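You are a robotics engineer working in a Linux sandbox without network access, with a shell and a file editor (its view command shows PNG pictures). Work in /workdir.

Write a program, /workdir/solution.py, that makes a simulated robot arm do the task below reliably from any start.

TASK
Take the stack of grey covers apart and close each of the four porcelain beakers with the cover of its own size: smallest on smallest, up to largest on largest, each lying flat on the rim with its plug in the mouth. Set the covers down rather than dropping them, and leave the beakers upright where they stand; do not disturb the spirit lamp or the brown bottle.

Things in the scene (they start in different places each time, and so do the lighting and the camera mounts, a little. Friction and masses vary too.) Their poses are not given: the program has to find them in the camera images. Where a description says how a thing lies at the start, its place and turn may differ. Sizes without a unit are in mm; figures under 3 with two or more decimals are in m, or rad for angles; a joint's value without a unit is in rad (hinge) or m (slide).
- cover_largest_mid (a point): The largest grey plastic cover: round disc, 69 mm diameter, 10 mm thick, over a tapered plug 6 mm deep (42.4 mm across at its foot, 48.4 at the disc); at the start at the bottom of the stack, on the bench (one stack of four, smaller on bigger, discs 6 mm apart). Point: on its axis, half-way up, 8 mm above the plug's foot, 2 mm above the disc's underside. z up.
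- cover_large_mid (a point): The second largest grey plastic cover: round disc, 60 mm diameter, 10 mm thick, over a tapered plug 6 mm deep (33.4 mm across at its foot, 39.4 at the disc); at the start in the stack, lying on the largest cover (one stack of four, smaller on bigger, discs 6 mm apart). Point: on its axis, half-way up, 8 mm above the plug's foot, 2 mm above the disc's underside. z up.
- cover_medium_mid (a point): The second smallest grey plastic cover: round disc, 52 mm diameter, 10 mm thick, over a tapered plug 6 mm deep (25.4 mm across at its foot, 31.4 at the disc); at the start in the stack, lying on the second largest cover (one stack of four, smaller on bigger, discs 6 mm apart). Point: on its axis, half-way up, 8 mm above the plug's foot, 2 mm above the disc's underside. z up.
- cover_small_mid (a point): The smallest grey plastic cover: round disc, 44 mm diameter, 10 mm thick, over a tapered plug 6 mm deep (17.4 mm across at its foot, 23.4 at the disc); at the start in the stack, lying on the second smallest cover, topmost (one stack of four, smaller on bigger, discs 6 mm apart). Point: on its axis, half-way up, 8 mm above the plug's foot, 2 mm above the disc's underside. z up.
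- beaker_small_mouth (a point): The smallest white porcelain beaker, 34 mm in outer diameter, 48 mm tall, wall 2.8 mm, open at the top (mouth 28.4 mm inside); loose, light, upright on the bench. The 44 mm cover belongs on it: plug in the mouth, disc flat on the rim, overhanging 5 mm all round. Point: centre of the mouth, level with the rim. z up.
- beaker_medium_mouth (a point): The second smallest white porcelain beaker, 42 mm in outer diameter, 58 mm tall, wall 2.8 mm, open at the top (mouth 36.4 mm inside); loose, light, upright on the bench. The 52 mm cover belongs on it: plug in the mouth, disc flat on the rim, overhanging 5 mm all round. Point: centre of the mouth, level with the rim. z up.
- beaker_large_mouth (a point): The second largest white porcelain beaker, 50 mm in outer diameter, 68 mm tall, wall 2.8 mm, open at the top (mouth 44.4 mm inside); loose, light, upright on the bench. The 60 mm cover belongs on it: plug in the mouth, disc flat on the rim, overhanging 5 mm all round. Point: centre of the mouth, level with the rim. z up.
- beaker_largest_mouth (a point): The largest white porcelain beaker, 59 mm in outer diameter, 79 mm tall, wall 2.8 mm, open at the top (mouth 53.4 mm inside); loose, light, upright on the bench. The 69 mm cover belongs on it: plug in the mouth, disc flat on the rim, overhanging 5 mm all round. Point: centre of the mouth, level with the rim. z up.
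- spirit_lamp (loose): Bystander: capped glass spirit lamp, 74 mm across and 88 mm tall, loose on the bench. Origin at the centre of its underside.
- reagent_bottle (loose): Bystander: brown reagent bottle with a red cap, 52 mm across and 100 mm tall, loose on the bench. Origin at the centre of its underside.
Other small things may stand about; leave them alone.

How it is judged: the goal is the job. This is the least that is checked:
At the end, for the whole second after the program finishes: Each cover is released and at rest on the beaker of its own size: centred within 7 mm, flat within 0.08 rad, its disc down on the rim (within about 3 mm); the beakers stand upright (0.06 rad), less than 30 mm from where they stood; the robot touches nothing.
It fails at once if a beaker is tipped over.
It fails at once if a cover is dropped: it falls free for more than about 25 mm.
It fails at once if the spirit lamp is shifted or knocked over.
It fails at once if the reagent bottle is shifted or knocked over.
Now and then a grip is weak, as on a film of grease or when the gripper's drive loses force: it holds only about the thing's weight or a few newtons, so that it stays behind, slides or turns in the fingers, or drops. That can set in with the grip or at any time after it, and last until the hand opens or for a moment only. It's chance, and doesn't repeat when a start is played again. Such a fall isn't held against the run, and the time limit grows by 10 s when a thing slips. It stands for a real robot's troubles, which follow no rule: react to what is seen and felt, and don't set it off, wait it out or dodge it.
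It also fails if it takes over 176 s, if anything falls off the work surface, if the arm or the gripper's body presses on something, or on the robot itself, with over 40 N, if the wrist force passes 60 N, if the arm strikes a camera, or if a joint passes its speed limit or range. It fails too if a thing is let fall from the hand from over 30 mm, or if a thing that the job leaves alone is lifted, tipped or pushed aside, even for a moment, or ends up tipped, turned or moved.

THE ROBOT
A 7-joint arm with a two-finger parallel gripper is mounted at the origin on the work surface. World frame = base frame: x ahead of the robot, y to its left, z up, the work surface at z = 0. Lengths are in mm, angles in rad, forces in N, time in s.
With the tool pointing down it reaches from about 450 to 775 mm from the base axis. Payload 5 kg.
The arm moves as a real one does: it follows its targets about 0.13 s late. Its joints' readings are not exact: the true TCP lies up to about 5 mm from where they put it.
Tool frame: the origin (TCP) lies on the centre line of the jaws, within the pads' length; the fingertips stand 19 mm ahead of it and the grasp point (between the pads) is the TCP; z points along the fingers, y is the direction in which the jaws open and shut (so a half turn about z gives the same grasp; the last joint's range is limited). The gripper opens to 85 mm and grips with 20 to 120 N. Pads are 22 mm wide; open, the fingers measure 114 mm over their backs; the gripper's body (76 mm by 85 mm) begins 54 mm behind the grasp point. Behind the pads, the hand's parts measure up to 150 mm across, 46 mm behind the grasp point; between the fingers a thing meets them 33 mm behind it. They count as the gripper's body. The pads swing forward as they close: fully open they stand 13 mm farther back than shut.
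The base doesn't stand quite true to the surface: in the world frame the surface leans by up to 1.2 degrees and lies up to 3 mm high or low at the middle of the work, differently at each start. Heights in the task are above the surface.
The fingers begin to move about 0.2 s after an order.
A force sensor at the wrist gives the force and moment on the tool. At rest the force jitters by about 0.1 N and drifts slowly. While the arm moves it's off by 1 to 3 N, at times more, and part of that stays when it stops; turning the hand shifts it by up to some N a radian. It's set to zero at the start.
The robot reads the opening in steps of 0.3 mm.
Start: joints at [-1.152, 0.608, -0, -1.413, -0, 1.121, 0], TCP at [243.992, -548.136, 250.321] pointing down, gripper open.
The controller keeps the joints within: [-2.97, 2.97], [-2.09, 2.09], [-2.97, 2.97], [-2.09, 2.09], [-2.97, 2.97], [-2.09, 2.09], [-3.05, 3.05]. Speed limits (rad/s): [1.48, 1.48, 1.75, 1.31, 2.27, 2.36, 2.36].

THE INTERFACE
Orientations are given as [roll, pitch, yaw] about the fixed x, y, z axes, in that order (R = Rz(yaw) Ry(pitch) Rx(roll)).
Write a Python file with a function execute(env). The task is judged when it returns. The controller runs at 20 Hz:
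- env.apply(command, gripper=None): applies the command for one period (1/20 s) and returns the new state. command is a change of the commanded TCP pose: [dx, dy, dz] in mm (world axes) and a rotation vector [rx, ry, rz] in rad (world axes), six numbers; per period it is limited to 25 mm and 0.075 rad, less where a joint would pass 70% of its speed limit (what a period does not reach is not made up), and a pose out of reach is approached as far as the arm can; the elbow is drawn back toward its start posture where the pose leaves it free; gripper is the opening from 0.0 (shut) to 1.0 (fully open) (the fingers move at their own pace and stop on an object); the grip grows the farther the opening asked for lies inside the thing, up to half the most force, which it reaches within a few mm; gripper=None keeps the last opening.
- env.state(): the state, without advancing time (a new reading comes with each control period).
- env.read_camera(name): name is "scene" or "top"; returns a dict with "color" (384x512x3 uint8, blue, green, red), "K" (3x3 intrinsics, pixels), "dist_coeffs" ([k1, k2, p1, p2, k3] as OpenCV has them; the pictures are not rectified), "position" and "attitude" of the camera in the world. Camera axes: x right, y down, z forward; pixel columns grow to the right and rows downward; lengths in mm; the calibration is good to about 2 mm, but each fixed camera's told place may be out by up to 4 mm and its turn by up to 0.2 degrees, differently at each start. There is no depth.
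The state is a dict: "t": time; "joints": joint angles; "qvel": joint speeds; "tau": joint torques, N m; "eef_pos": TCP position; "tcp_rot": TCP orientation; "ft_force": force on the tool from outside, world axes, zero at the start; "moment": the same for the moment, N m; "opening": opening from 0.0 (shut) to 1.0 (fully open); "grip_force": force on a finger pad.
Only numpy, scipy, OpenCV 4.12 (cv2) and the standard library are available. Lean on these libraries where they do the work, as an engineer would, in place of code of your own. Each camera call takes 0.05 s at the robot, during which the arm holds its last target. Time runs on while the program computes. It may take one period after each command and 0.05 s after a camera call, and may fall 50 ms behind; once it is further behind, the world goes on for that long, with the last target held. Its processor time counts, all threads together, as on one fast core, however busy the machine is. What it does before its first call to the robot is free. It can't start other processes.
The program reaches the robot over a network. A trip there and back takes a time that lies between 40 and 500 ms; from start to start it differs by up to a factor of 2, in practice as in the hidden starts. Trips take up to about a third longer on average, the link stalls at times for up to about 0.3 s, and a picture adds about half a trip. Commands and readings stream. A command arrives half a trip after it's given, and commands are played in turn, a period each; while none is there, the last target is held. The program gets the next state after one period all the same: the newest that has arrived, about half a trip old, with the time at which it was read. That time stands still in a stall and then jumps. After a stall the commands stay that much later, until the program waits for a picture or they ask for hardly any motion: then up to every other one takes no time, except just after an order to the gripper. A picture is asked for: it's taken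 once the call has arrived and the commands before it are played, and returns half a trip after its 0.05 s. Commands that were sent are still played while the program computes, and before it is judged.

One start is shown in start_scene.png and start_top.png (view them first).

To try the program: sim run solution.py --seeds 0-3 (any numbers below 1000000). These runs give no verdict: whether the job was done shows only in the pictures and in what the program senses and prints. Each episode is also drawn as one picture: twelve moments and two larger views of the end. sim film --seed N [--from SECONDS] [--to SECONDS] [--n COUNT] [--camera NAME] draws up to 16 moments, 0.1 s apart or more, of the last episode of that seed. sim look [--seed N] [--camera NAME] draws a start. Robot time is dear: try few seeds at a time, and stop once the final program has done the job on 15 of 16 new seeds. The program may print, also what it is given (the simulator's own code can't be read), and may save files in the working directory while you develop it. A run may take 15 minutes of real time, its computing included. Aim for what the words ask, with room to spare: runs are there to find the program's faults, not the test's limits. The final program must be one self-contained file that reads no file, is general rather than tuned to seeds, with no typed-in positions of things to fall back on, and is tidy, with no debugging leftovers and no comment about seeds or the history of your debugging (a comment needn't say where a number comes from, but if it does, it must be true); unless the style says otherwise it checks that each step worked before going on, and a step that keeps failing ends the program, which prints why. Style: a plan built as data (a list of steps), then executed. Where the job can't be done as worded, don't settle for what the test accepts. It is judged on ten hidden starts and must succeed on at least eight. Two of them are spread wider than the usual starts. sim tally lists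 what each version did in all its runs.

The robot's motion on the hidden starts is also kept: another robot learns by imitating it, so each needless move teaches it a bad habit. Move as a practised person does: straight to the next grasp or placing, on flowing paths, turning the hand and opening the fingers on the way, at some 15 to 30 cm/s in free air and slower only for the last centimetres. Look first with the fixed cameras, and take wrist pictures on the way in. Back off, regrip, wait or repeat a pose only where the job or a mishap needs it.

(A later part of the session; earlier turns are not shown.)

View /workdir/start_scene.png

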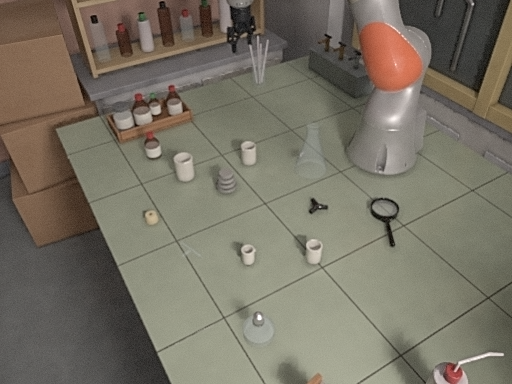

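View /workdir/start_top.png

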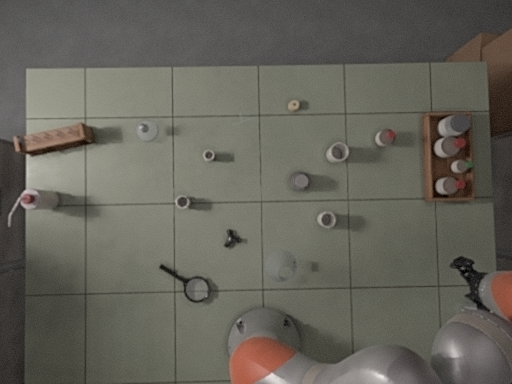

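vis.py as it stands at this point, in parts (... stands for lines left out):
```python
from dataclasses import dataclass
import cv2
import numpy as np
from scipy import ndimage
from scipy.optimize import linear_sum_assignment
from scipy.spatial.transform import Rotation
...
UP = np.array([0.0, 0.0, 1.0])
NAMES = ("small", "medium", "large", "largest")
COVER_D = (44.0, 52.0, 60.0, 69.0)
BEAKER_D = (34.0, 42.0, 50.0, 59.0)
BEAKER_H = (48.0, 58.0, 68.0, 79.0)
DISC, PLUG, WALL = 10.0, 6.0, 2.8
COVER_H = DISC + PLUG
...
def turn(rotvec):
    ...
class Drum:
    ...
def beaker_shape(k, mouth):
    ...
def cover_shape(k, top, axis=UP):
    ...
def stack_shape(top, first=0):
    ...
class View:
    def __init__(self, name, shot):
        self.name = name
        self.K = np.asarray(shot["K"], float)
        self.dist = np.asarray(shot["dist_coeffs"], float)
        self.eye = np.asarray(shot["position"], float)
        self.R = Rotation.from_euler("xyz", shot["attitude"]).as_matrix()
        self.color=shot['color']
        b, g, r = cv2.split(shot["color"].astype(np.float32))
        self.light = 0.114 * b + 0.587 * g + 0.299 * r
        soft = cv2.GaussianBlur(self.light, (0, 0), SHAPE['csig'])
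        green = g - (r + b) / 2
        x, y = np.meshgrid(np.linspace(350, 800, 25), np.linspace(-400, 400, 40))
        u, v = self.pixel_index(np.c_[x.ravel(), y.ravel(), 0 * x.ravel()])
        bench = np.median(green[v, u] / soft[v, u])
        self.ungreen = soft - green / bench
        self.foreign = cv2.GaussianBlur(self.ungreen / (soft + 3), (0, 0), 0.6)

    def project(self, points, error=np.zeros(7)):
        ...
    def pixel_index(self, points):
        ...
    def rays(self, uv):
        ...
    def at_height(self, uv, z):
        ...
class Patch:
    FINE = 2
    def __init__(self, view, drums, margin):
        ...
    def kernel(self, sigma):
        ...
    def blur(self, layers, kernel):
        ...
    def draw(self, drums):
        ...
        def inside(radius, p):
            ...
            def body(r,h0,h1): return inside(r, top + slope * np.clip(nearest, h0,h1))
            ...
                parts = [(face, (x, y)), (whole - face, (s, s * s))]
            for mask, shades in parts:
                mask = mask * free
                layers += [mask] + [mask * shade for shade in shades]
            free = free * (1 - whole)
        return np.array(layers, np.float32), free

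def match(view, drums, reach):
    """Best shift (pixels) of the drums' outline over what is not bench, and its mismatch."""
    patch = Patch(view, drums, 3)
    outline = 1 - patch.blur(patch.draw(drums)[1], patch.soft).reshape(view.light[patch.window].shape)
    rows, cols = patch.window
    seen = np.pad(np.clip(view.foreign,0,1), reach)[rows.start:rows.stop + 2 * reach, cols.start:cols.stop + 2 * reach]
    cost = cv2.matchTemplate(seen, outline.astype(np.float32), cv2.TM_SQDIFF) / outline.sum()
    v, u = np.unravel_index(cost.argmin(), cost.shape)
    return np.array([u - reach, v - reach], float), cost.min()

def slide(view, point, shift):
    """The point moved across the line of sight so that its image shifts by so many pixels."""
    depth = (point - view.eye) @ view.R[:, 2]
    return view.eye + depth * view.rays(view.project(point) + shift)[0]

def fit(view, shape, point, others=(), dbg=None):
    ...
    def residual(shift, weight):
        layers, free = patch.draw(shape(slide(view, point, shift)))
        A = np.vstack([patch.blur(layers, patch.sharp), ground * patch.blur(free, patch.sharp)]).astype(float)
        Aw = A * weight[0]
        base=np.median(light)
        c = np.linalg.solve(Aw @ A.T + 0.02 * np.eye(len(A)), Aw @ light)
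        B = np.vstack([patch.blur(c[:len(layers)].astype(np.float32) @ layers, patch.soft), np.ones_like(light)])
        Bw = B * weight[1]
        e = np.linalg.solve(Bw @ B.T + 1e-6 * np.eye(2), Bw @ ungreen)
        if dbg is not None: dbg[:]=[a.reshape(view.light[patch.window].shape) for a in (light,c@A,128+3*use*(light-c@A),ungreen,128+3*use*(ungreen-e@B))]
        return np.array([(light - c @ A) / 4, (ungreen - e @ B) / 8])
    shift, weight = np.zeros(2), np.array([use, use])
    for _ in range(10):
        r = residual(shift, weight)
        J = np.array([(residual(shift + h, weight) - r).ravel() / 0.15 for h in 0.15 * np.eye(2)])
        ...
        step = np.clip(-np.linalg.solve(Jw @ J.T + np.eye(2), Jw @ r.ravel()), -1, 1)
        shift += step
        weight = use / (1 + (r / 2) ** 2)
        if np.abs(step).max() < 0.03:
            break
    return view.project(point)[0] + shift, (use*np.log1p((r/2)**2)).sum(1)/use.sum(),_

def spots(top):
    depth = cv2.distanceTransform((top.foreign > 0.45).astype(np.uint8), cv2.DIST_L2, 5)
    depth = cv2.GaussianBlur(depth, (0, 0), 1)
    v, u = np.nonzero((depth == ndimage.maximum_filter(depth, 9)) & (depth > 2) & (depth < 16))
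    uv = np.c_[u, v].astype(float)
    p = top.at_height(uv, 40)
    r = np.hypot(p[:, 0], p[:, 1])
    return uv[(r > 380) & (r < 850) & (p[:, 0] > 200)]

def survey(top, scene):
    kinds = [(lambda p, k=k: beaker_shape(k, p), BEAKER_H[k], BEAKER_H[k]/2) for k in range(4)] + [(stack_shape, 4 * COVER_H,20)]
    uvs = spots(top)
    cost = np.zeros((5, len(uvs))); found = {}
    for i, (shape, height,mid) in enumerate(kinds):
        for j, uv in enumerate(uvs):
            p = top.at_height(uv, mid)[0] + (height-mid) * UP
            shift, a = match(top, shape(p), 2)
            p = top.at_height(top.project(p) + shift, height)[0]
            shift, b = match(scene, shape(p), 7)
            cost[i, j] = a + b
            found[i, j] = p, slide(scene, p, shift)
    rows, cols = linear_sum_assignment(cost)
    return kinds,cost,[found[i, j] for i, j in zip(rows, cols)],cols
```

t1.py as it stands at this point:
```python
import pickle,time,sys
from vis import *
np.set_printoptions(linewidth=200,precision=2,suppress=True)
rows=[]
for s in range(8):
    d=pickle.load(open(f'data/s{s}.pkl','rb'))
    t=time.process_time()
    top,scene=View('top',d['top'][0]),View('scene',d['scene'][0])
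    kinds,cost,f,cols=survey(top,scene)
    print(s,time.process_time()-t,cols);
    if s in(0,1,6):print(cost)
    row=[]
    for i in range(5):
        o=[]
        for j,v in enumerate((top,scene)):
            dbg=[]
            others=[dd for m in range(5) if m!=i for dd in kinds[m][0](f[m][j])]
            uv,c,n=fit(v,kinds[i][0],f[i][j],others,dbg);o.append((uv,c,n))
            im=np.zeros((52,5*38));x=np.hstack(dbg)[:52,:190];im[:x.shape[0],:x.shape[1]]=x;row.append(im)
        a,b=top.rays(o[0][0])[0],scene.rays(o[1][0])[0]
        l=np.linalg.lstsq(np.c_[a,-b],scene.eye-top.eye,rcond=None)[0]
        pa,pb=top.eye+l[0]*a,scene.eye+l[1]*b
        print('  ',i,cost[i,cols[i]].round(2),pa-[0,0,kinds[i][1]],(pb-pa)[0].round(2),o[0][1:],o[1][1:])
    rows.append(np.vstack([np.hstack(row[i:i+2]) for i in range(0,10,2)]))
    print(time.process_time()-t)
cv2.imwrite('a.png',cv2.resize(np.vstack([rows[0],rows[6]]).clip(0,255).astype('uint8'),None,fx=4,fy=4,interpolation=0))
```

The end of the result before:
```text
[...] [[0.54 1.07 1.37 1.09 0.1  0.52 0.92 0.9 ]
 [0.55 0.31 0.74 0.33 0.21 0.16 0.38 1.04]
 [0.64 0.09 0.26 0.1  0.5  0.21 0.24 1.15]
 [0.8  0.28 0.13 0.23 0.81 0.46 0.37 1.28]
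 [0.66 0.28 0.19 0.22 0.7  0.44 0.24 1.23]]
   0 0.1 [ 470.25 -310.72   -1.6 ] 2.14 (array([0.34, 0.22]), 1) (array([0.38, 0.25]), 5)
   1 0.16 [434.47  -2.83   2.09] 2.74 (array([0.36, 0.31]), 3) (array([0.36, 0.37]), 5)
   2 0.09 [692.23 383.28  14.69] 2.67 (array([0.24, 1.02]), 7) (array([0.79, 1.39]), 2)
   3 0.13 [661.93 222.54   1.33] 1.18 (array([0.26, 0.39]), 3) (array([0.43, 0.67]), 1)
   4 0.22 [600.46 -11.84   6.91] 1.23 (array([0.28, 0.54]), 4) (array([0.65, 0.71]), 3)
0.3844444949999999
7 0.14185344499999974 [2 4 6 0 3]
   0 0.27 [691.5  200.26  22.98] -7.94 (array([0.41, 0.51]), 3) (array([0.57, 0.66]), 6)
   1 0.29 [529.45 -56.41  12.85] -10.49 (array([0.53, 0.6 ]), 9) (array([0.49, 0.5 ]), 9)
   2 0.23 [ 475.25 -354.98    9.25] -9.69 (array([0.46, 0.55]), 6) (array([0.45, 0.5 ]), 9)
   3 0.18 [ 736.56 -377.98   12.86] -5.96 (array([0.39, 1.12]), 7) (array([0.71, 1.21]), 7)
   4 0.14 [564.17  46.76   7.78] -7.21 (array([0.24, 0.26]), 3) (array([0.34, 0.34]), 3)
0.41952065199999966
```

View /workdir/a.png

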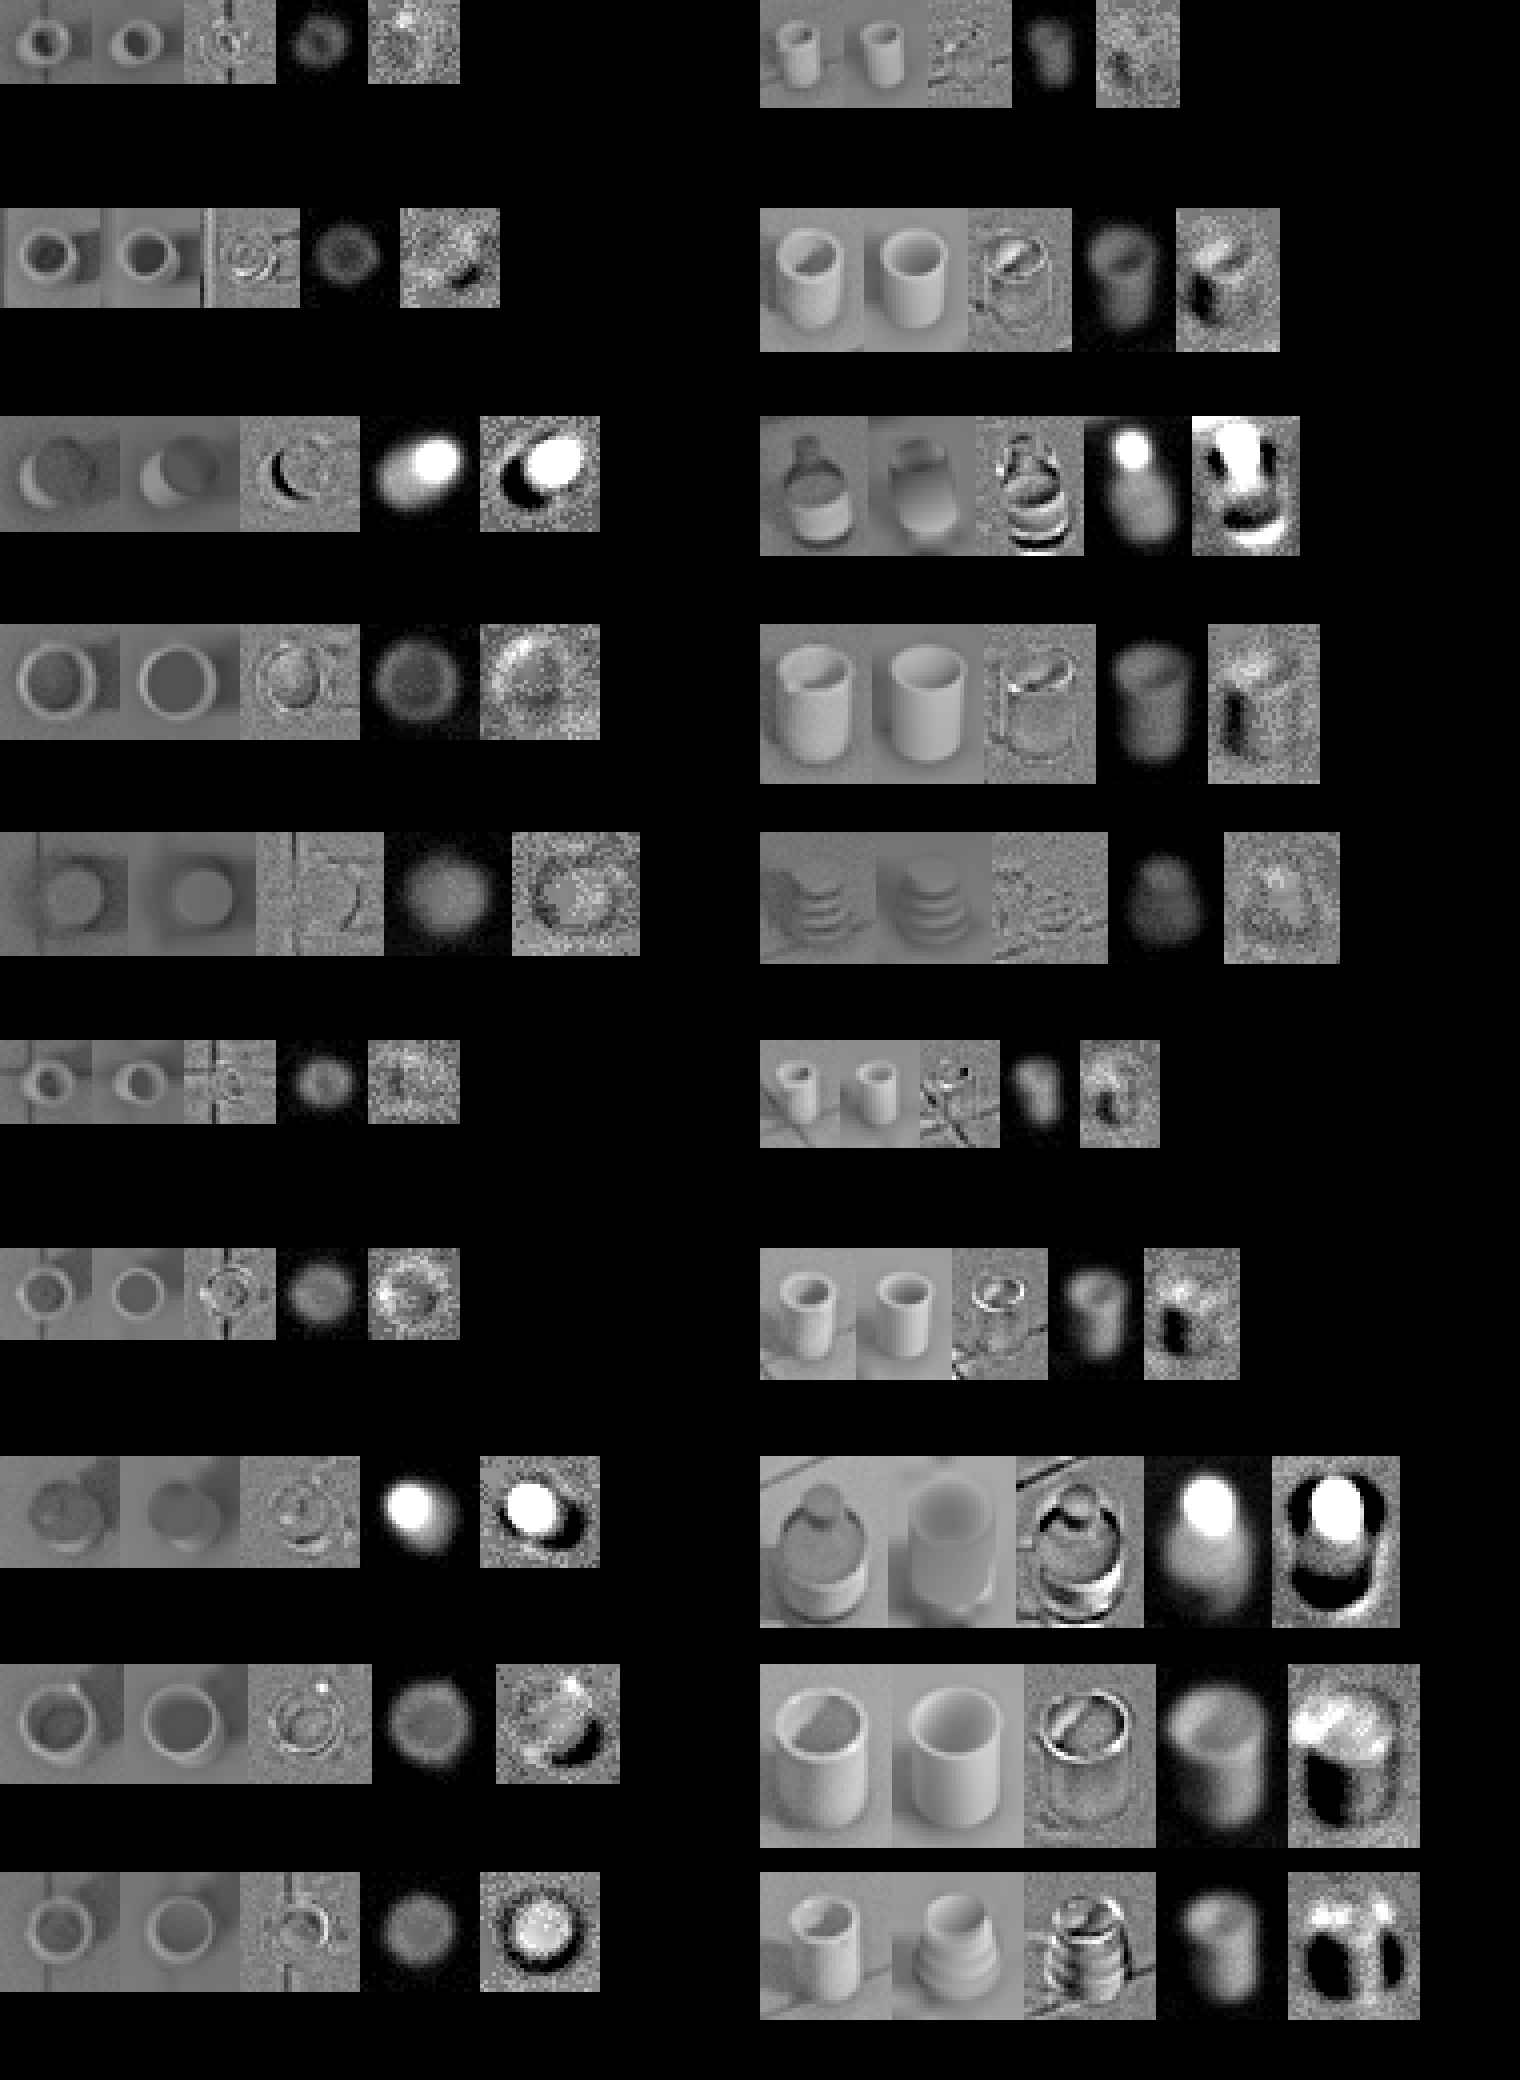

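```bash
cd /workdir; python3 - <<'E'
s=open('vis.py').read()
s=s.replace('''    cost = cv2.matchTemplate(seen, outline.astype(np.float32), cv2.TM_SQDIFF) / outline.sum()''','''    cost = 1-cv2.matchTemplate(seen, outline.astype(np.float32), cv2.TM_CCOEFF_NORMED)''')
s=s.replace("(ungreen - e @ B) / 8])","(ungreen - e @ B) / (40 if shape(point)[-1].bore else 10)])")
s=s.replace("    return uv[(r > 380)","    return uv[(ndimage.maximum_filter(top.foreign,9)[v,u]<3)&(r > 380)")
s=s.replace('''            cost[i, j] = a + b
''','''            cost[i, j] = a + b
            if a+b<.4:
                q=slide(scene, p, shift)
                c=fit(top,shape,p)[1],fit(scene,shape,q)[1]
                print('     ',i,j,np.array([a,b]),*c, top.foreign[int(uv[1]),int(uv[0])].round(2))
                cost[i,j]+=c[0][0]+c[1][0]
            else: cost[i,j]+=3
''')
open('vis.py','w').write(s)
E
OPENBLAS_NUM_THREADS=1 python3 t1.py
```

```text
      0 1 [0.07 0.14] [0.34 0.05] [0.47 0.06] 0.83
      0 2 [0.03 0.02] [0.28 0.01] [0.22 0.01] 0.71
      1 1 [0.04 0.06] [0.4  0.02] [0.32 0.03] 0.83
      1 2 [0.05 0.1 ] [0.41 0.02] [0.34 0.03] 0.71
      1 3 [0.06 0.18] [0.46 0.04] [0.53 0.08] 0.71
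      1 5 [0.19 0.09] [0.23 0.06] [0.4  0.03] 1.11
      2 0 [0.15 0.21] [0.3  0.05] [0.36 0.06] 1.07
      2 1 [0.1  0.15] [0.64 0.03] [0.51 0.05] 0.83
      2 3 [0.03 0.09] [0.38 0.02] [0.39 0.04] 0.71
      2 4 [0.14 0.11] [0.49 0.08] [0.4  0.05] 0.8
      2 5 [0.07 0.06] [0.19 0.03] [0.37 0.02] 1.11
      3 0 [0.16 0.22] [0.25 0.05] [0.37 0.05] 1.07
      3 3 [0.12 0.17] [0.57 0.04] [0.56 0.06] 0.71
      3 4 [0.03 0.04] [0.33 0.02] [0.27 0.02] 0.8
      3 5 [0.04 0.13] [0.25 0.03] [0.37 0.04] 1.11
      4 0 [0.1  0.21] [0.25 0.27] [0.34 0.24] 1.07
      4 4 [0.02 0.17] [0.29 0.19] [0.37 0.5 ] 0.8
      4 5 [0.01 0.02] [0.21 0.17] [0.23 0.1 ] 1.11
0 1.590365984 [2 1 3 4 5]
[[3.68 1.03 0.55 3.55 3.81 3.6  4.45 4.2  4.25]
 [3.48 0.82 0.9  1.22 3.55 0.92 4.66 4.22 4.31]
 [1.02 1.39 3.42 0.88 1.14 0.68 4.55 4.34 4.41]
 [1.01 3.56 3.72 1.42 0.67 0.8  4.7  4.47 4.43]
 [0.9  3.48 3.6  3.46 0.84 0.47 4.7  4.54 4.56]]
   0 0.55 [ 592.48 -289.31    7.61] -7.26 (array([0.28, 0.01]), 5) (array([0.22, 0.01]), 5)
   1 0.82 [637.07 253.26  16.17] -5.7 (array([0.4 , 0.02]), 3) (array([0.32, 0.03]), 9)
   2 0.88 [423.83 335.77  17.1 ] -4.44 (array([0.38, 0.02]), 7) (array([0.39, 0.04]), 9)
   3 0.67 [416.91 -78.5    9.63] -6.08 (array([0.33, 0.02]), 3) (array([0.27, 0.02]), 1)
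   4 0.47 [ 401.28 -313.24    9.11] -6.43 (array([0.21, 0.17]), 5) (array([0.23, 0.1 ]), 4)
1.902093544
      0 2 [0.03 0.04] [0.42 0.02] [0.34 0.03] 1.07
      0 3 [0.08 0.22] [0.3  0.06] [0.61 0.13] 1.11
      0 5 [0.19 0.2 ] [0.5  0.12] [0.42 0.11] 1.14
      1 0 [0.15 0.13] [0.24 0.06] [0.41 0.05] 1.09
      1 2 [0.07 0.15] [0.59 0.03] [0.6  0.06] 1.07
      1 3 [0.02 0.18] [0.25 0.01] [0.38 0.1 ] 1.11
      1 5 [0.07 0.08] [0.43 0.06] [0.43 0.04] 1.14
      2 0 [0.05 0.07] [0.28 0.03] [0.41 0.03] 1.09
      2 3 [0.05 0.28] [0.41 0.03] [0.62 0.15] 1.11
      2 4 [0.09 0.19] [0.43 0.07] [0.57 0.11] 1.1
      2 5 [0.02 0.03] [0.26 0.02] [0.25 0.02] 1.14
      3 0 [0.04 0.13] [0.45 0.03] [0.44 0.06] 1.09
      3 4 [0.01 0.21] [0.36 0.01] [0.46 0.1 ] 1.1
      3 5 [0.09 0.1 ] [0.5  0.04] [0.39 0.04] 1.14
      4 0 [0.02 0.02] [0.3  0.19] [0.33 0.13] 1.09
      4 1 [0.16 0.23] [0.29 0.24] [0.24 0.26] 0.87
      4 4 [0.01 0.2 ] [0.26 0.18] [0.6  0.72] 1.1
      4 5 [0.07 0.1 ] [0.43 0.35] [0.38 0.36] 1.14
1 1.1501182129999998 [2 3 5 4 0]
[[3.61 3.72 0.83 1.2  3.83 1.31 4.24 4.66]
 [0.94 3.74 1.41 0.83 3.48 1.01 4.34 4.72]
 [0.81 3.66 3.5  1.36 1.28 0.56 4.44 4.63]
 [1.06 3.67 3.8  3.6  1.04 1.08 4.49 4.53]
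 [0.67 0.93 3.72 3.63 1.07 0.97 4.58 4.66]]
   0 0.83 [567.87 263.56   3.36] 7.04 (array([0.42, 0.02]), 1) (array([0.34, 0.03]), 7)
   1 0.83 [525.25 175.43   4.3 ] 7.0 (array([0.25, 0.01]), 5) (array([0.36, 0.03]), 8)
   2 0.56 [ 365.09 -279.2     3.72] 6.99 (array([0.26, 0.02]), 1) (array([0.25, 0.02]), 1)
   3 1.04 [498.02  82.15   4.3 ] 7.01 (array([0.36, 0.01]), 3) (array([0.38, 0.02]), 7)
   4 0.67 [712.32 -43.76  -1.19] 7.35 (array([0.3 , 0.19]), 1) (array([0.33, 0.13]), 4)
1.37636068
      0 3 [0.17 0.09] [0.42 0.09] [0.5  0.08] 1.5
      0 4 [0.05 0.02] [0.47 0.02] [0.28 0.02] 1.42
      1 1 [0.12 0.1 ] [0.35 0.1 ] [0.58 0.1 ] 1.54
      1 2 [0.21 0.17] [0.3  0.07] [0.43 0.07] 1.26
      1 3 [0.05 0.01] [0.32 0.02] [0.22 0.01] 1.5
      1 4 [0.01 0.07] [0.63 0.02] [0.43 0.05] 1.42
      2 1 [0.04 0.03] [0.32 0.03] [0.3  0.03] 1.54
      2 2 [0.07 0.07] [0.31 0.04] [0.43 0.03] 1.26
      2 3 [0.02 0.08] [0.43 0.04] [0.47 0.05] 1.5
      2 4 [0.07 0.21] [0.7  0.04] [0.56 0.1 ] 1.42
      2 5 [0.16 0.09] [0.48 0.08] [0.5  0.08] 1.45
      3 1 [0.05 0.12] [0.5  0.06] [0.59 0.11] 1.54
      3 2 [0.04 0.13] [0.41 0.05] [0.52 0.07] 1.26
      3 3 [0.11 0.23] [0.54 0.07] [0.58 0.12] 1.5
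      3 5 [0.02 0.02] [0.28 0.02] [0.28 0.02] 1.45
      4 0 [0.12 0.16] [0.3  0.29] [0.37 0.22] 1.3
      4 1 [0.04 0.13] [0.4  0.47] [0.55 0.56] 1.54
      4 2 [0.01 0.02] [0.26 0.2 ] [0.37 0.19] 1.26
      4 3 [0.12 0.15] [0.43 0.61] [0.49 0.57] 1.5
      4 5 [0.04 0.15] [0.42 0.34] [0.46 0.73] 1.45
2 1.100394835 [4 3 1 5 2]
   0 0.82 [447.37 -59.41  -6.29] -7.76 (array([0.47, 0.02]), 1) (array([0.28, 0.02]), 4)
   1 0.6 [ 563.51 -127.04   -6.91] -8.55 (array([0.32, 0.02]), 3) (array([0.22, 0.01]), 1)
   2 0.68 [621.03 167.5    1.13] -8.74 (array([0.32, 0.03]), 3) (array([0.3 , 0.03]), 3)
   3 0.61 [ 374.49 -222.06  -11.69] -7.13 (array([0.28, 0.02]), 3) (array([0.28, 0.02]), 3)
   4 0.67 [564.34 318.73   4.1 ] -6.83 (array([0.26, 0.2 ]), 8) (array([0.37, 0.19]), 3)
1.3265387690000003
      0 2 [0.02 0.03] [0.31 0.02] [0.4  0.02] 1.12
      0 3 [0.06 0.11] [0.3  0.04] [0.64 0.09] 1.19
      1 2 [0.04 0.1 ] [0.52 0.01] [0.56 0.05] 1.12
      1 3 [0.02 0.03] [0.25 0.01] [0.38 0.03] 1.19
      1 4 [0.06 0.08] [0.5  0.05] [0.52 0.07] 1.03
      1 5 [0.2 0.1] [0.31 0.06] [0.52 0.05] 1.05
      2 1 [0.06 0.11] [0.34 0.06] [0.5  0.09] 1.08
      2 2 [0.14 0.24] [0.46 0.03] [0.63 0.1 ] 1.12
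      2 3 [0.07 0.11] [0.41 0.03] [0.6  0.08] 1.19
      2 4 [0.01 0.02] [0.32 0.01] [0.35 0.01] 1.03
      2 5 [0.07 0.04] [0.26 0.02] [0.48 0.03] 1.05
      3 1 [0.02 0.03] [0.26 0.02] [0.24 0.02] 1.08
      3 4 [0.07 0.09] [0.52 0.03] [0.57 0.06] 1.03
      3 5 [0.02 0.12] [0.31 0.02] [0.49 0.06] 1.05
      4 0 [0.12 0.2 ] [0.28 0.19] [0.46 0.22] 0.8
      4 1 [0.02 0.17] [0.3  0.18] [0.43 0.7 ] 1.08
      4 4 [0.06 0.1 ] [0.51 0.32] [0.47 0.39] 1.03
      4 5 [0.01 0.02] [0.25 0.15] [0.26 0.13] 1.05
3 0.9417976189999999 [2 3 4 1 5]
   0 0.77 [556.34  56.93  -2.59] -1.36 (array([0.31, 0.02]), 2) (array([0.4 , 0.02]), 5)
   1 0.68 [537.32 220.16   0.15] -0.38 (array([0.25, 0.01]), 3) (array([0.38, 0.03]), 7)
   2 0.69 [ 506.93 -244.44   -5.76] -1.54 (array([0.32, 0.01]), 1) (array([0.35, 0.01]), 1)
   3 0.56 [634.47 -74.34  -2.48] -0.77 (array([0.26, 0.02]), 6) (array([0.24, 0.02]), 3)
   4 0.54 [463.14 -79.94  -4.97] -0.5 (array([0.25, 0.15]), 1) (array([0.26, 0.13]), 1)
1.1245078189999997
      0 0 [0.07 0.09] [0.38 0.05] [0.45 0.06] 1.14
      0 4 [0.02 0.02] [0.39 0.01] [0.31 0.02] 1.28
      1 0 [0.02 0.02] [0.31 0.01] [0.19 0.01] 1.14
      1 2 [0.07 0.11] [0.34 0.07] [0.51 0.08] 1.18
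      1 4 [0.02 0.1 ] [0.6  0.01] [0.52 0.05] 1.28
      1 5 [0.19 0.09] [0.26 0.07] [0.43 0.04] 1.13
      2 0 [0.06 0.09] [0.5  0.03] [0.35 0.05] 1.14
      2 2 [0.02 0.04] [0.28 0.02] [0.31 0.03] 1.18
      2 3 [0.07 0.13] [0.53 0.05] [0.57 0.1 ] 1.16
      2 4 [0.1  0.25] [0.69 0.03] [0.64 0.1 ] 1.28
      2 5 [0.07 0.05] [0.24 0.03] [0.41 0.03] 1.13
      3 2 [0.07 0.13] [0.5  0.05] [0.54 0.08] 1.18
      3 3 [0.01 0.06] [0.46 0.02] [0.4  0.04] 1.16
      3 5 [0.02 0.12] [0.3  0.02] [0.41 0.06] 1.13
      4 0 [0.18 0.17] [0.37 0.49] [0.44 0.56] 1.14
      4 2 [0.08 0.13] [0.33 0.42] [0.52 0.48] 1.18
      4 3 [0.02 0.31] [0.49 0.23] [0.6  0.87] 1.16
      4 5 [0.01 0.02] [0.24 0.16] [0.27 0.12] 1.13
4 1.0719565719999995 [4 0 2 3 5]
   0 0.75 [466.43 103.86  13.14] -0.36 (array([0.39, 0.01]), 8) (array([0.31, 0.02]), 9)
   1 0.54 [ 704.35 -107.78    9.65] -0.91 (array([0.31, 0.01]), 1) (array([0.19, 0.01]), 3)
   2 0.64 [568.73 140.73  13.17] -0.85 (array([0.28, 0.02]), 3) (array([0.31, 0.03]), 3)
   3 0.93 [461.85 267.99  14.32] 0.1 (array([0.46, 0.02]), 7) (array([0.4 , 0.04]), 3)
   4 0.54 [ 451.39 -160.29   14.79] 0.72 (array([0.24, 0.16]), 1) (array([0.27, 0.12]), 1)
1.2821880839999995
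      0 4 [0.14 0.1 ] [0.52 0.09] [0.52 0.07] 1.42
      0 5 [0.03 0.01] [0.3  0.01] [0.25 0.01] 1.39
      1 2 [0.22 0.15] [0.23 0.08] [0.46 0.07] 1.24
      1 3 [0.07 0.11] [0.38 0.06] [0.66 0.1 ] 1.28
      1 4 [0.03 0.02] [0.39 0.02] [0.29 0.02] 1.42
      1 5 [0.04 0.07] [0.41 0.03] [0.38 0.03] 1.39
      2 0 [0.1  0.24] [0.26 0.06] [0.31 0.06] 0.87
      2 1 [0.1 0.1] [0.38 0.07] [0.42 0.1 ] 1.36
      2 2 [0.08 0.06] [0.21 0.03] [0.39 0.03] 1.24
      2 3 [0.02 0.02] [0.49 0.04] [0.45 0.03] 1.28
      2 4 [0.02 0.08] [0.57 0.03] [0.48 0.06] 1.42
      2 5 [0.15 0.21] [0.51 0.05] [0.47 0.07] 1.39
      3 0 [0.07 0.24] [0.26 0.05] [0.3  0.06] 0.87
      3 1 [0.03 0.02] [0.33 0.03] [0.19 0.02] 1.36
      3 2 [0.02 0.11] [0.27 0.04] [0.38 0.06] 1.24
      3 3 [0.09 0.12] [0.61 0.07] [0.63 0.09] 1.28
      3 4 [0.11 0.23] [0.68 0.04] [0.57 0.12] 1.42
      4 0 [0.04 0.12] [0.25 0.28] [0.25 0.29] 0.87
      4 1 [0.01 0.15] [0.36 0.23] [0.33 0.69] 1.36
      4 2 [0.01 0.02] [0.21 0.22] [0.2  0.13] 1.24
      4 3 [0.06 0.27] [0.53 0.46] [0.63 0.7 ] 1.28
      4 4 [0.15 0.15] [0.51 0.55] [0.52 0.58] 1.42
5 1.339590265 [5 4 0 1 2]
   0 0.59 [ 385.94 -276.6    -0.57] 4.26 (array([0.3 , 0.01]), 3) (array([0.25, 0.01]), 1)
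   1 0.73 [504.57 -83.02   2.39] 2.8 (array([0.39, 0.02]), 1) (array([0.29, 0.02]), 3)
   2 0.92 [ 685.36 -385.12   -8.75] 8.82 (array([0.26, 0.06]), 8) (array([0.31, 0.06]), 9)
   3 0.57 [681.82 -96.22   1.34] 2.75 (array([0.33, 0.03]), 9) (array([0.19, 0.02]), 1)
   4 0.45 [624.38 131.92   7.39] 3.44 (array([0.21, 0.22]), 3) (array([0.2 , 0.13]), 5)
1.601980494000001
      0 3 [0.02 0.03] [0.32 0.01] [0.38 0.02] 1.19
      0 4 [0.14 0.1 ] [0.44 0.09] [0.46 0.08] 1.19
      1 2 [0.11 0.11] [0.39 0.09] [0.44 0.1 ] 1.18
      1 3 [0.04 0.09] [0.48 0.02] [0.5  0.04] 1.19
      1 4 [0.04 0.05] [0.35 0.02] [0.34 0.03] 1.19
      1 5 [0.13 0.16] [0.22 0.07] [0.43 0.07] 1.09
      2 1 [0.09 0.17] [0.36 0.08] [0.57 0.13] 1.19
      2 2 [0.02 0.05] [0.25 0.01] [0.35 0.04] 1.18
      2 3 [0.14 0.22] [0.54 0.05] [0.58 0.08] 1.19
      2 4 [0.02 0.12] [0.61 0.02] [0.53 0.06] 1.19
      2 5 [0.06 0.11] [0.2  0.05] [0.4  0.05] 1.09
      3 1 [0.03 0.11] [0.26 0.03] [0.36 0.07] 1.19
      3 2 [0.03 0.14] [0.46 0.03] [0.54 0.09] 1.18
      3 4 [0.09 0.27] [0.67 0.04] [0.68 0.12] 1.19
      3 5 [0.07 0.19] [0.33 0.06] [0.38 0.08] 1.09
      4 0 [0.14 0.18] [0.29 0.27] [0.26 0.28] 1.08
      4 1 [0.01 0.24] [0.27 0.2 ] [0.64 0.94] 1.19
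      4 2 [0.05 0.13] [0.28 0.41] [0.65 0.57] 1.18
      4 4 [0.14 0.19] [0.57 0.51] [0.66 0.64] 1.19
      4 5 [0.03 0.09] [0.2  0.26] [0.37 0.36] 1.09
6 1.4536617710000002 [3 4 2 1 5]
[[3.53 3.83 3.51 0.76 1.14 3.57 3.86]
 [3.51 3.49 1.05 1.1  0.78 0.94 4.04]
 [3.47 1.19 0.68 1.48 1.27 0.76 4.3 ]
 [3.53 0.75 1.17 3.64 1.71 0.96 4.46]
 [0.87 1.16 1.12 3.51 1.56 0.69 4.5 ]]
   0 0.76 [ 469.79 -311.16   -2.05] 2.08 (array([0.32, 0.01]), 4) (array([0.38, 0.02]), 8)
   1 0.78 [434.06  -3.28   0.61] 3.22 (array([0.35, 0.02]), 3) (array([0.34, 0.03]), 8)
   2 0.68 [599.71 -10.94  -1.4 ] 1.65 (array([0.25, 0.01]), 1) (array([0.35, 0.04]), 3)
   3 0.75 [662.03 222.77   0.17] 2.18 (array([0.26, 0.03]), 3) (array([0.36, 0.07]), 9)
   4 0.69 [401.29 382.5    6.88] 2.65 (array([0.2 , 0.26]), 5) (array([0.37, 0.36]), 1)
1.733794318000001
      0 1 [0.11 0.13] [0.4  0.04] [0.56 0.07] 0.64
      0 4 [0.06 0.08] [0.57 0.02] [0.5  0.03] 0.59
      1 1 [0.06 0.05] [0.28 0.02] [0.29 0.02] 0.64
      1 2 [0.19 0.16] [0.2  0.07] [0.5  0.09] 1.14
      1 3 [0.12 0.22] [0.53 0.06] [0.49 0.09] 0.74
      1 4 [0.08 0.17] [0.67 0.03] [0.72 0.05] 0.59
      2 1 [0.11 0.13] [0.45 0.03] [0.48 0.05] 0.64
      2 2 [0.06 0.12] [0.24 0.03] [0.48 0.08] 1.14
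      2 3 [0.02 0.26] [0.34 0.01] [0.35 0.07] 0.74
      2 5 [0.09 0.1 ] [0.47 0.04] [0.46 0.04] 0.68
      3 2 [0.02 0.19] [0.31 0.02] [0.57 0.1 ] 1.14
      3 5 [0.02 0.03] [0.33 0.01] [0.26 0.01] 0.68
      4 2 [0.01 0.1 ] [0.24 0.18] [0.35 0.36] 1.14
      4 3 [0.07 0.26] [0.48 0.29] [0.51 0.54] 0.74
      4 5 [0.04 0.17] [0.41 0.23] [0.43 0.56] 0.68
7 0.9746195410000009 [4 1 3 5 2]
   0 1.2 [509.25 289.67  10.05] -4.83 (array([0.57, 0.02]), 4) (array([0.5 , 0.03]), 7)
   1 0.68 [692.07 198.74  10.2 ] -6.2 (array([0.28, 0.02]), 9) (array([0.29, 0.02]), 9)
   2 0.96 [530.79 -54.04   4.92] -8.02 (array([0.34, 0.01]), 3) (array([0.36, 0.01]), 9)
   3 0.64 [ 476.43 -353.61    0.37] -7.82 (array([0.33, 0.01]), 3) (array([0.26, 0.01]), 5)
   4 0.71 [564.22  47.02   7.78] -7.07 (array([0.24, 0.18]), 1) (array([0.32, 0.19]), 1)
1.2444793370000014
```

```bash
cd /workdir; python3 - <<'E'
s=open('vis.py').read()
s=s.replace("self.ungreen = soft - green / bench","self.ungreen = (soft * bench - green) / 0.085")
s=s.replace("top.foreign > 0.45","top.foreign > 0.4")
a=s.index('def match(');b=s.index('def slide(')
s=s[:a]+'''def match(view, drums, reach, others=()):
    patch = Patch(view, drums, 3)
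    size = view.light[patch.window].shape
    outline = 1 - patch.blur(patch.draw(drums)[1], patch.soft).reshape(size)
    use = patch.blur(patch.draw(others)[1], patch.soft).reshape(size) > 0.9
    rows, cols = patch.window
    seen = np.pad(view.foreign, reach)[rows.start:rows.stop + 2 * reach, cols.start:cols.stop + 2 * reach]
    cost = 1 - np.nan_to_num(cv2.matchTemplate(seen.astype(np.float32), outline, cv2.TM_CCOEFF_NORMED, mask=(use|(outline>.8)).astype(np.uint8)),posinf=0,neginf=0)
    v, u = np.unravel_index(cost.argmin(), cost.shape)
    return np.array([u - reach, v - reach], float), cost.min()

'''+s[b:]
s=s[:s.index('def spots(')]+'''
def spots(top):
    depth = cv2.distanceTransform((top.foreign > 0.4).astype(np.uint8), cv2.DIST_L2, 5)
    soft = cv2.GaussianBlur(depth, (0, 0), 1)
    v, u = np.nonzero((soft == ndimage.maximum_filter(soft, 9)) & (depth > 2) & (depth < 16))
    p = top.at_height(np.c_[u, v], 35)
    r = np.hypot(p[:, 0], p[:, 1])
    ok=(r > 330) & (r < 850) & (p[:, 0] > 200)&(ndimage.maximum_filter(top.foreign,9)[v,u]<3)
    return np.c_[u,v][ok].astype(float), (depth[v,u]*(top.eye[2]-35)/top.K[0,0])[ok]

def survey(top, scene):
    kinds = [(lambda p, k=k: beaker_shape(k, p), BEAKER_H[k], BEAKER_H[k]/2) for k in range(4)] + [(stack_shape, 4 * COVER_H,20)]
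    uvs,radii = spots(top)
    hulls=[Drum(top.at_height(uv,35)[0]+(min(2.7*r,80)-35)*UP,r,min(2.7*r,80)) for uv,r in zip(uvs,radii)]
    cost = np.zeros((5, len(uvs))); found = {}
    for j, uv in enumerate(uvs):
        others=[h for h in hulls if 0<np.linalg.norm(h.top-hulls[j].top)<220]
        for i, (shape, height,mid) in enumerate(kinds):
            p = top.at_height(uv, mid)[0] + (height-mid) * UP
            shift, a = match(top, shape(p), 2)
            p = top.at_height(top.project(p) + shift, height)[0]
            shift, b = match(scene, shape(p), 7,others)
            cost[i, j] = a + b
            found[i, j] = p, slide(scene, p, shift)
    rows, cols = linear_sum_assignment(cost)
    return kinds,cost,[found[i, j] for i, j in zip(rows, cols)],cols
'''
s=s.replace("/ 0.15 for h in 0.15 *","/ 0.05 for h in 0.05 *")
open('vis.py','w').write(s)
E
sed -i 's/if s in(0,1,6):print/print/' t1.py
OPENBLAS_NUM_THREADS=1 python3 t1.py
cat > t2.py <<'E'
import pickle,vis
from vis import *
from scipy.optimize import minimize
jobs=[]
for s in range(8):
    d=pickle.load(open(f'data/s{s}.pkl','rb'))
    for n in('top','scene'): d[n][0]['color']=np.mean([c['color'] for c in d[n]],axis=0)
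    top,scene=View('top',d['top'][0]),View('scene',d['scene'][0])
    kinds,cost,f,cols=survey(top,scene)
    for i in range(5):
        for j,v in enumerate((top,scene)):
            others=[dd for m in range(5) if m!=i for dd in kinds[m][0](f[m][j])]
            uv=fit(v,kinds[i][0],f[i][j],others)[0]
            jobs.append((v,kinds[i][0],slide(v,f[i][j],uv-v.project(f[i][j])),others))
def ev(): 
    r=np.array([fit(*j)[1][0] for j in jobs]).reshape(8,5,2)
    return r.mean(),r.mean(0).T.round(2).tolist()
best=ev();print(best)
for rep in range(2):
  for k,st in dict(lip=.4,wall=.5,side=.4,foot=1,sig=.07,sharp=.15).items():
    for sg in(1,-1):
        while 1:
            SHAPE[k]+=sg*st;e=ev()
            if e[0]<best[0]:best=e
            else: SHAPE[k]-=sg*st;break
  print(SHAPE,best)
E
OPENBLAS_NUM_THREADS=1 python3 t2.py
```

```text
Traceback (most recent call last):
  File "/workdir/t1.py", line 9, in <module>
    kinds,cost,f,cols=survey(top,scene)
                      ~~~~~~^^^^^^^^^^^
  File "/workdir/vis.py", line 209, in survey
    shift, a = match(top, shape(p), 2)
               ~~~~~^^^^^^^^^^^^^^^^^^
  File "/workdir/vis.py", line 148, in match
    cost = 1 - np.nan_to_num(cv2.matchTemplate(seen.astype(np.float32), outline, cv2.TM_CCOEFF_NORMED, mask=(use|(outline>.8)).astype(np.uint8)),posinf=0,neginf=0)
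                             ~~~~~~~~~~~~~~~~~^^^^^^^^^^^^^^^^^^^^^^^^^^^^^^^^^^^^^^^^^^^^^^^^^^^^^^^^^^^^^^^^^^^^^^^^^^^^^^^^^^^^^^^^^^^^^^^^^^
cv2.error: OpenCV(4.12.0) /io/opencv/modules/imgproc/src/templmatch.cpp:1168: error: (-215:Assertion failed) (depth == CV_8U || depth == CV_32F) && type == _templ.type() && _img.dims() <= 2 in function 'matchTemplate'

Traceback (most recent call last):
  File "/workdir/t2.py", line 9, in <module>
    kinds,cost,f,cols=survey(top,scene)
                      ~~~~~~^^^^^^^^^^^
  File "/workdir/vis.py", line 209, in survey
    shift, a = match(top, shape(p), 2)
               ~~~~~^^^^^^^^^^^^^^^^^^
  File "/workdir/vis.py", line 148, in match
    cost = 1 - np.nan_to_num(cv2.matchTemplate(seen.astype(np.float32), outline, cv2.TM_CCOEFF_NORMED, mask=(use|(outline>.8)).astype(np.uint8)),posinf=0,neginf=0)
                             ~~~~~~~~~~~~~~~~~^^^^^^^^^^^^^^^^^^^^^^^^^^^^^^^^^^^^^^^^^^^^^^^^^^^^^^^^^^^^^^^^^^^^^^^^^^^^^^^^^^^^^^^^^^^^^^^^^^
cv2.error: OpenCV(4.12.0) /io/opencv/modules/imgproc/src/templmatch.cpp:1168: error: (-215:Assertion failed) (depth == CV_8U || depth == CV_32F) && type == _templ.type() && _img.dims() <= 2 in function 'matchTemplate'
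```

```bash
cd /workdir; sed -i 's/np.float32), outline, cv2/np.float32), outline.astype(np.float32), cv2/' vis.py; export OPENBLAS_NUM_THREADS=1; python3 t1.py; time python3 t2.py
```

```text
0 0.247117186 [2 1 3 4 5]
[[0.68 0.23 0.05 0.55 0.82 0.53 0.49 1.24 1.19]
 [0.55 0.1  0.14 0.25 0.56 0.25 0.65 1.57 1.25]
 [0.41 0.25 0.39 0.13 0.26 0.11 0.81 1.78 1.4 ]
 [0.46 0.56 0.69 0.28 0.07 0.17 0.95 1.87 1.4 ]
 [0.43 0.48 0.57 0.47 0.19 0.04 0.91 1.72 1.52]]
   0 0.05 [ 592.55 -289.21    7.95] -7.43 (array([0.28, 0.01]), 5) (array([0.22, 0.01]), 3)
   1 0.1 [637.1  253.3   16.54] -5.65 (array([0.4 , 0.01]), 3) (array([0.32, 0.02]), 9)
   2 0.13 [424.   336.23  17.85] -4.16 (array([0.39, 0.01]), 4) (array([0.39, 0.03]), 9)
   3 0.07 [416.97 -78.43   9.81] -5.98 (array([0.33, 0.01]), 3) (array([0.27, 0.02]), 1)
   4 0.04 [ 401.52 -312.68    9.6 ] -6.41 (array([0.2 , 0.09]), 5) (array([0.23, 0.08]), 4)
0.495946212
1 0.17555829700000003 [2 3 5 4 0]
[[0.57 0.72 0.08 0.21 0.79 0.37 1.12]
 [0.27 0.73 0.21 0.06 0.44 0.15 1.2 ]
 [0.12 0.66 0.47 0.15 0.18 0.06 1.2 ]
 [0.17 0.64 0.69 0.38 0.05 0.17 1.45]
 [0.05 0.39 0.71 0.4  0.17 0.16 1.35]]
   0 0.08 [567.83 263.52   3.72] 7.19 (array([0.42, 0.01]), 1) (array([0.35, 0.02]), 5)
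   1 0.06 [525.38 175.61   4.75] 7.22 (array([0.25, 0.01]), 6) (array([0.37, 0.02]), 9)
   2 0.06 [ 365.13 -279.06    3.95] 7.07 (array([0.26, 0.01]), 1) (array([0.25, 0.01]), 1)
   3 0.05 [498.25  82.26   4.69] 7.09 (array([0.35, 0.01]), 4) (array([0.38, 0.02]), 6)
   4 0.05 [712.49 -43.65  -0.77] 7.26 (array([0.3 , 0.09]), 1) (array([0.33, 0.1 ]), 5)
0.38889274900000004
2 0.2233636160000001 [4 3 1 5 2]
[[0.68 0.4  0.64 0.17 0.05 0.61 0.47 1.15]
 [0.51 0.16 0.3  0.05 0.1  0.38 0.59 1.19]
 [0.45 0.07 0.12 0.12 0.31 0.15 0.74 1.24]
 [0.49 0.21 0.18 0.36 0.61 0.04 0.9  1.35]
 [0.33 0.21 0.05 0.3  0.57 0.19 0.86 1.42]]
   0 0.05 [447.24 -59.46  -6.34] -7.64 (array([0.47, 0.01]), 3) (array([0.28, 0.01]), 4)
   1 0.05 [ 563.58 -126.96   -6.69] -8.55 (array([0.32, 0.01]), 3) (array([0.22, 0.01]), 1)
   2 0.07 [621.62 167.43   1.48] -9.16 (array([0.35, 0.01]), 1) (array([0.3 , 0.02]), 3)
   3 0.04 [ 374.57 -222.    -11.49] -7.13 (array([0.28, 0.01]), 3) (array([0.28, 0.01]), 3)
   4 0.05 [564.31 318.95   4.35] -6.66 (array([0.27, 0.08]), 9) (array([0.37, 0.15]), 3)
0.42209085300000004
3 0.21735656400000014 [2 3 4 1 5]
[[0.66 0.62 0.06 0.16 0.4  0.57 0.48 1.23]
 [0.51 0.4  0.14 0.06 0.14 0.27 0.66 1.24]
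 [0.45 0.17 0.36 0.19 0.03 0.1  0.85 1.37]
 [0.48 0.06 0.64 0.48 0.16 0.13 1.01 1.45]
 [0.33 0.19 0.61 0.41 0.16 0.03 0.97 1.58]]
   0 0.06 [556.27  57.06  -2.25] -1.31 (array([0.31, 0.01]), 2) (array([0.4 , 0.02]), 5)
   1 0.06 [537.38 220.19   0.32] -0.33 (array([0.25, 0.01]), 3) (array([0.37, 0.03]), 7)
   2 0.03 [ 507.1  -244.49   -6.31] -1.15 (array([0.32, 0.01]), 1) (array([0.33, 0.01]), 5)
   3 0.06 [635.74 -74.36  -1.61] -1.76 (array([0.29, 0.01]), 1) (array([0.25, 0.02]), 3)
   4 0.03 [463.24 -79.85  -4.81] -0.53 (array([0.25, 0.08]), 2) (array([0.26, 0.11]), 1)
0.37990225600000027
4 0.20342819799999967 [4 0 2 3 5]
[[0.16 0.64 0.43 0.65 0.05 0.54 0.45 0.87]
 [0.04 0.74 0.17 0.46 0.13 0.25 0.62 0.95]
 [0.15 0.75 0.06 0.17 0.35 0.11 0.79 1.07]
 [0.41 0.9  0.2  0.08 0.63 0.14 0.98 1.19]
 [0.33 0.72 0.22 0.33 0.61 0.04 0.92 1.16]]
   0 0.05 [466.49 104.01  13.54] -0.18 (array([0.39, 0.01]), 8) (array([0.31, 0.01]), 9)
   1 0.04 [ 704.39 -107.64    9.9 ] -0.87 (array([0.31, 0.01]), 1) (array([0.19, 0.01]), 3)
   2 0.06 [568.79 140.81  13.3 ] -0.79 (array([0.28, 0.01]), 3) (array([0.31, 0.02]), 3)
   3 0.08 [462.03 269.1   15.58] 0.66 (array([0.48, 0.01]), 1) (array([0.4 , 0.04]), 3)
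   4 0.04 [ 451.45 -160.09   14.93] 0.78 (array([0.24, 0.08]), 1) (array([0.27, 0.1 ]), 1)
0.3807434559999998
5 0.21402369300000013 [5 4 3 1 2]
[[0.61 0.66 0.59 0.45 0.18 0.04 0.6  1.21 1.25]
 [0.47 0.4  0.28 0.15 0.04 0.11 0.72 1.22 1.37]
 [0.35 0.16 0.1  0.06 0.12 0.33 0.85 1.34 1.45]
 [0.33 0.05 0.14 0.24 0.35 0.62 0.98 1.55 1.51]
 [0.17 0.17 0.04 0.36 0.31 0.51 0.95 1.52 1.56]]
   0 0.04 [ 386.04 -276.55   -0.5 ] 4.23 (array([0.3, 0. ]), 3) (array([0.25, 0.01]), 0)
   1 0.04 [504.67 -83.07   2.45] 2.77 (array([0.39, 0.01]), 1) (array([0.29, 0.02]), 3)
   2 0.06 [520.82 376.34  14.39] 2.67 (array([0.49, 0.01]), 1) (array([0.45, 0.02]), 1)
   3 0.05 [682.34 -96.03   1.93] 2.4 (array([0.33, 0.01]), 7) (array([0.19, 0.02]), 1)
   4 0.04 [624.53 132.1    7.65] 3.42 (array([0.21, 0.09]), 1) (array([0.2 , 0.12]), 4)
0.36809322200000016
6 0.17894028900000025 [3 4 2 1 5]
[[0.54 0.71 0.43 0.05 0.2  0.53 0.86]
 [0.52 0.43 0.19 0.13 0.08 0.27 1.05]
 [0.47 0.24 0.07 0.35 0.14 0.17 1.27]
 [0.52 0.14 0.18 0.61 0.37 0.27 1.44]
 [0.32 0.25 0.2  0.5  0.34 0.13 1.45]]
   0 0.05 [ 470.4  -310.24   -0.67] 1.81 (array([0.34, 0.01]), 1) (array([0.38, 0.01]), 7)
   1 0.08 [434.07  -3.28   2.26] 2.9 (array([0.35, 0.01]), 7) (array([0.37, 0.02]), 1)
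   2 0.07 [599.67 -10.92  -0.81] 1.53 (array([0.25, 0.01]), 1) (array([0.37, 0.03]), 1)
   3 0.14 [662.12 222.82   0.37] 2.25 (array([0.26, 0.01]), 3) (array([0.36, 0.06]), 9)
   4 0.13 [401.47 382.62   7.23] 2.63 (array([0.19, 0.13]), 5) (array([0.37, 0.31]), 1)
0.38644326900000037
7 0.2601062609999998 [4 1 3 5 2]
[[0.79 0.28 0.61 0.44 0.16 0.8  0.48 1.08 1.11 1.15 1.22]
 [0.59 0.14 0.27 0.18 0.28 0.5  0.66 1.28 1.29 1.16 1.19]
 [0.56 0.26 0.11 0.06 0.54 0.21 0.82 1.38 1.43 1.31 1.3 ]
 [0.62 0.54 0.12 0.13 0.81 0.05 0.98 1.46 1.45 1.41 1.48]
 [0.49 0.46 0.05 0.17 0.73 0.22 0.95 1.36 1.43 1.52 1.52]]
   0 0.16 [509.58 289.73  10.59] -4.85 (array([0.55, 0.01]), 6) (array([0.49, 0.02]), 8)
   1 0.14 [692.95 198.01  10.18] -7.06 (array([0.3 , 0.01]), 1) (array([0.28, 0.02]), 9)
   2 0.06 [530.88 -54.01   4.67] -8.08 (array([0.34, 0.01]), 3) (array([0.35, 0.01]), 5)
   3 0.05 [ 476.34 -353.44    0.71] -7.64 (array([0.33, 0.01]), 1) (array([0.26, 0.01]), 4)
   4 0.05 [564.02  46.82   7.49] -7.0 (array([0.24, 0.09]), 4) (array([0.3 , 0.13]), 1)
0.45948385699999994
(np.float64(0.27667547878187065), [[0.35, 0.28, 0.29, 0.29, 0.21], [0.29, 0.26, 0.29, 0.25, 0.24]])
{'lip': 0.19999999999999984, 'wall': 4.0, 'foot': 5.0, 'side': 0.4, 'sig': 0.8300000000000003, 'sharp': 0.44999999999999996, 'csig': 1.2} (np.float64(0.24277866069552528), [[0.27, 0.22, 0.24, 0.24, 0.19], [0.27, 0.24, 0.27, 0.24, 0.24]])
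{'lip': 0.5999999999999999, 'wall': 4.0, 'foot': 5.0, 'side': 0.0, 'sig': 0.8300000000000003, 'sharp': 0.29999999999999993, 'csig': 1.2} (np.float64(0.23975181629452025), [[0.27, 0.22, 0.23, 0.24, 0.19], [0.27, 0.24, 0.27, 0.23, 0.24]])

real	0m54.088s
user	0m53.847s
sys	0m0.179s
```

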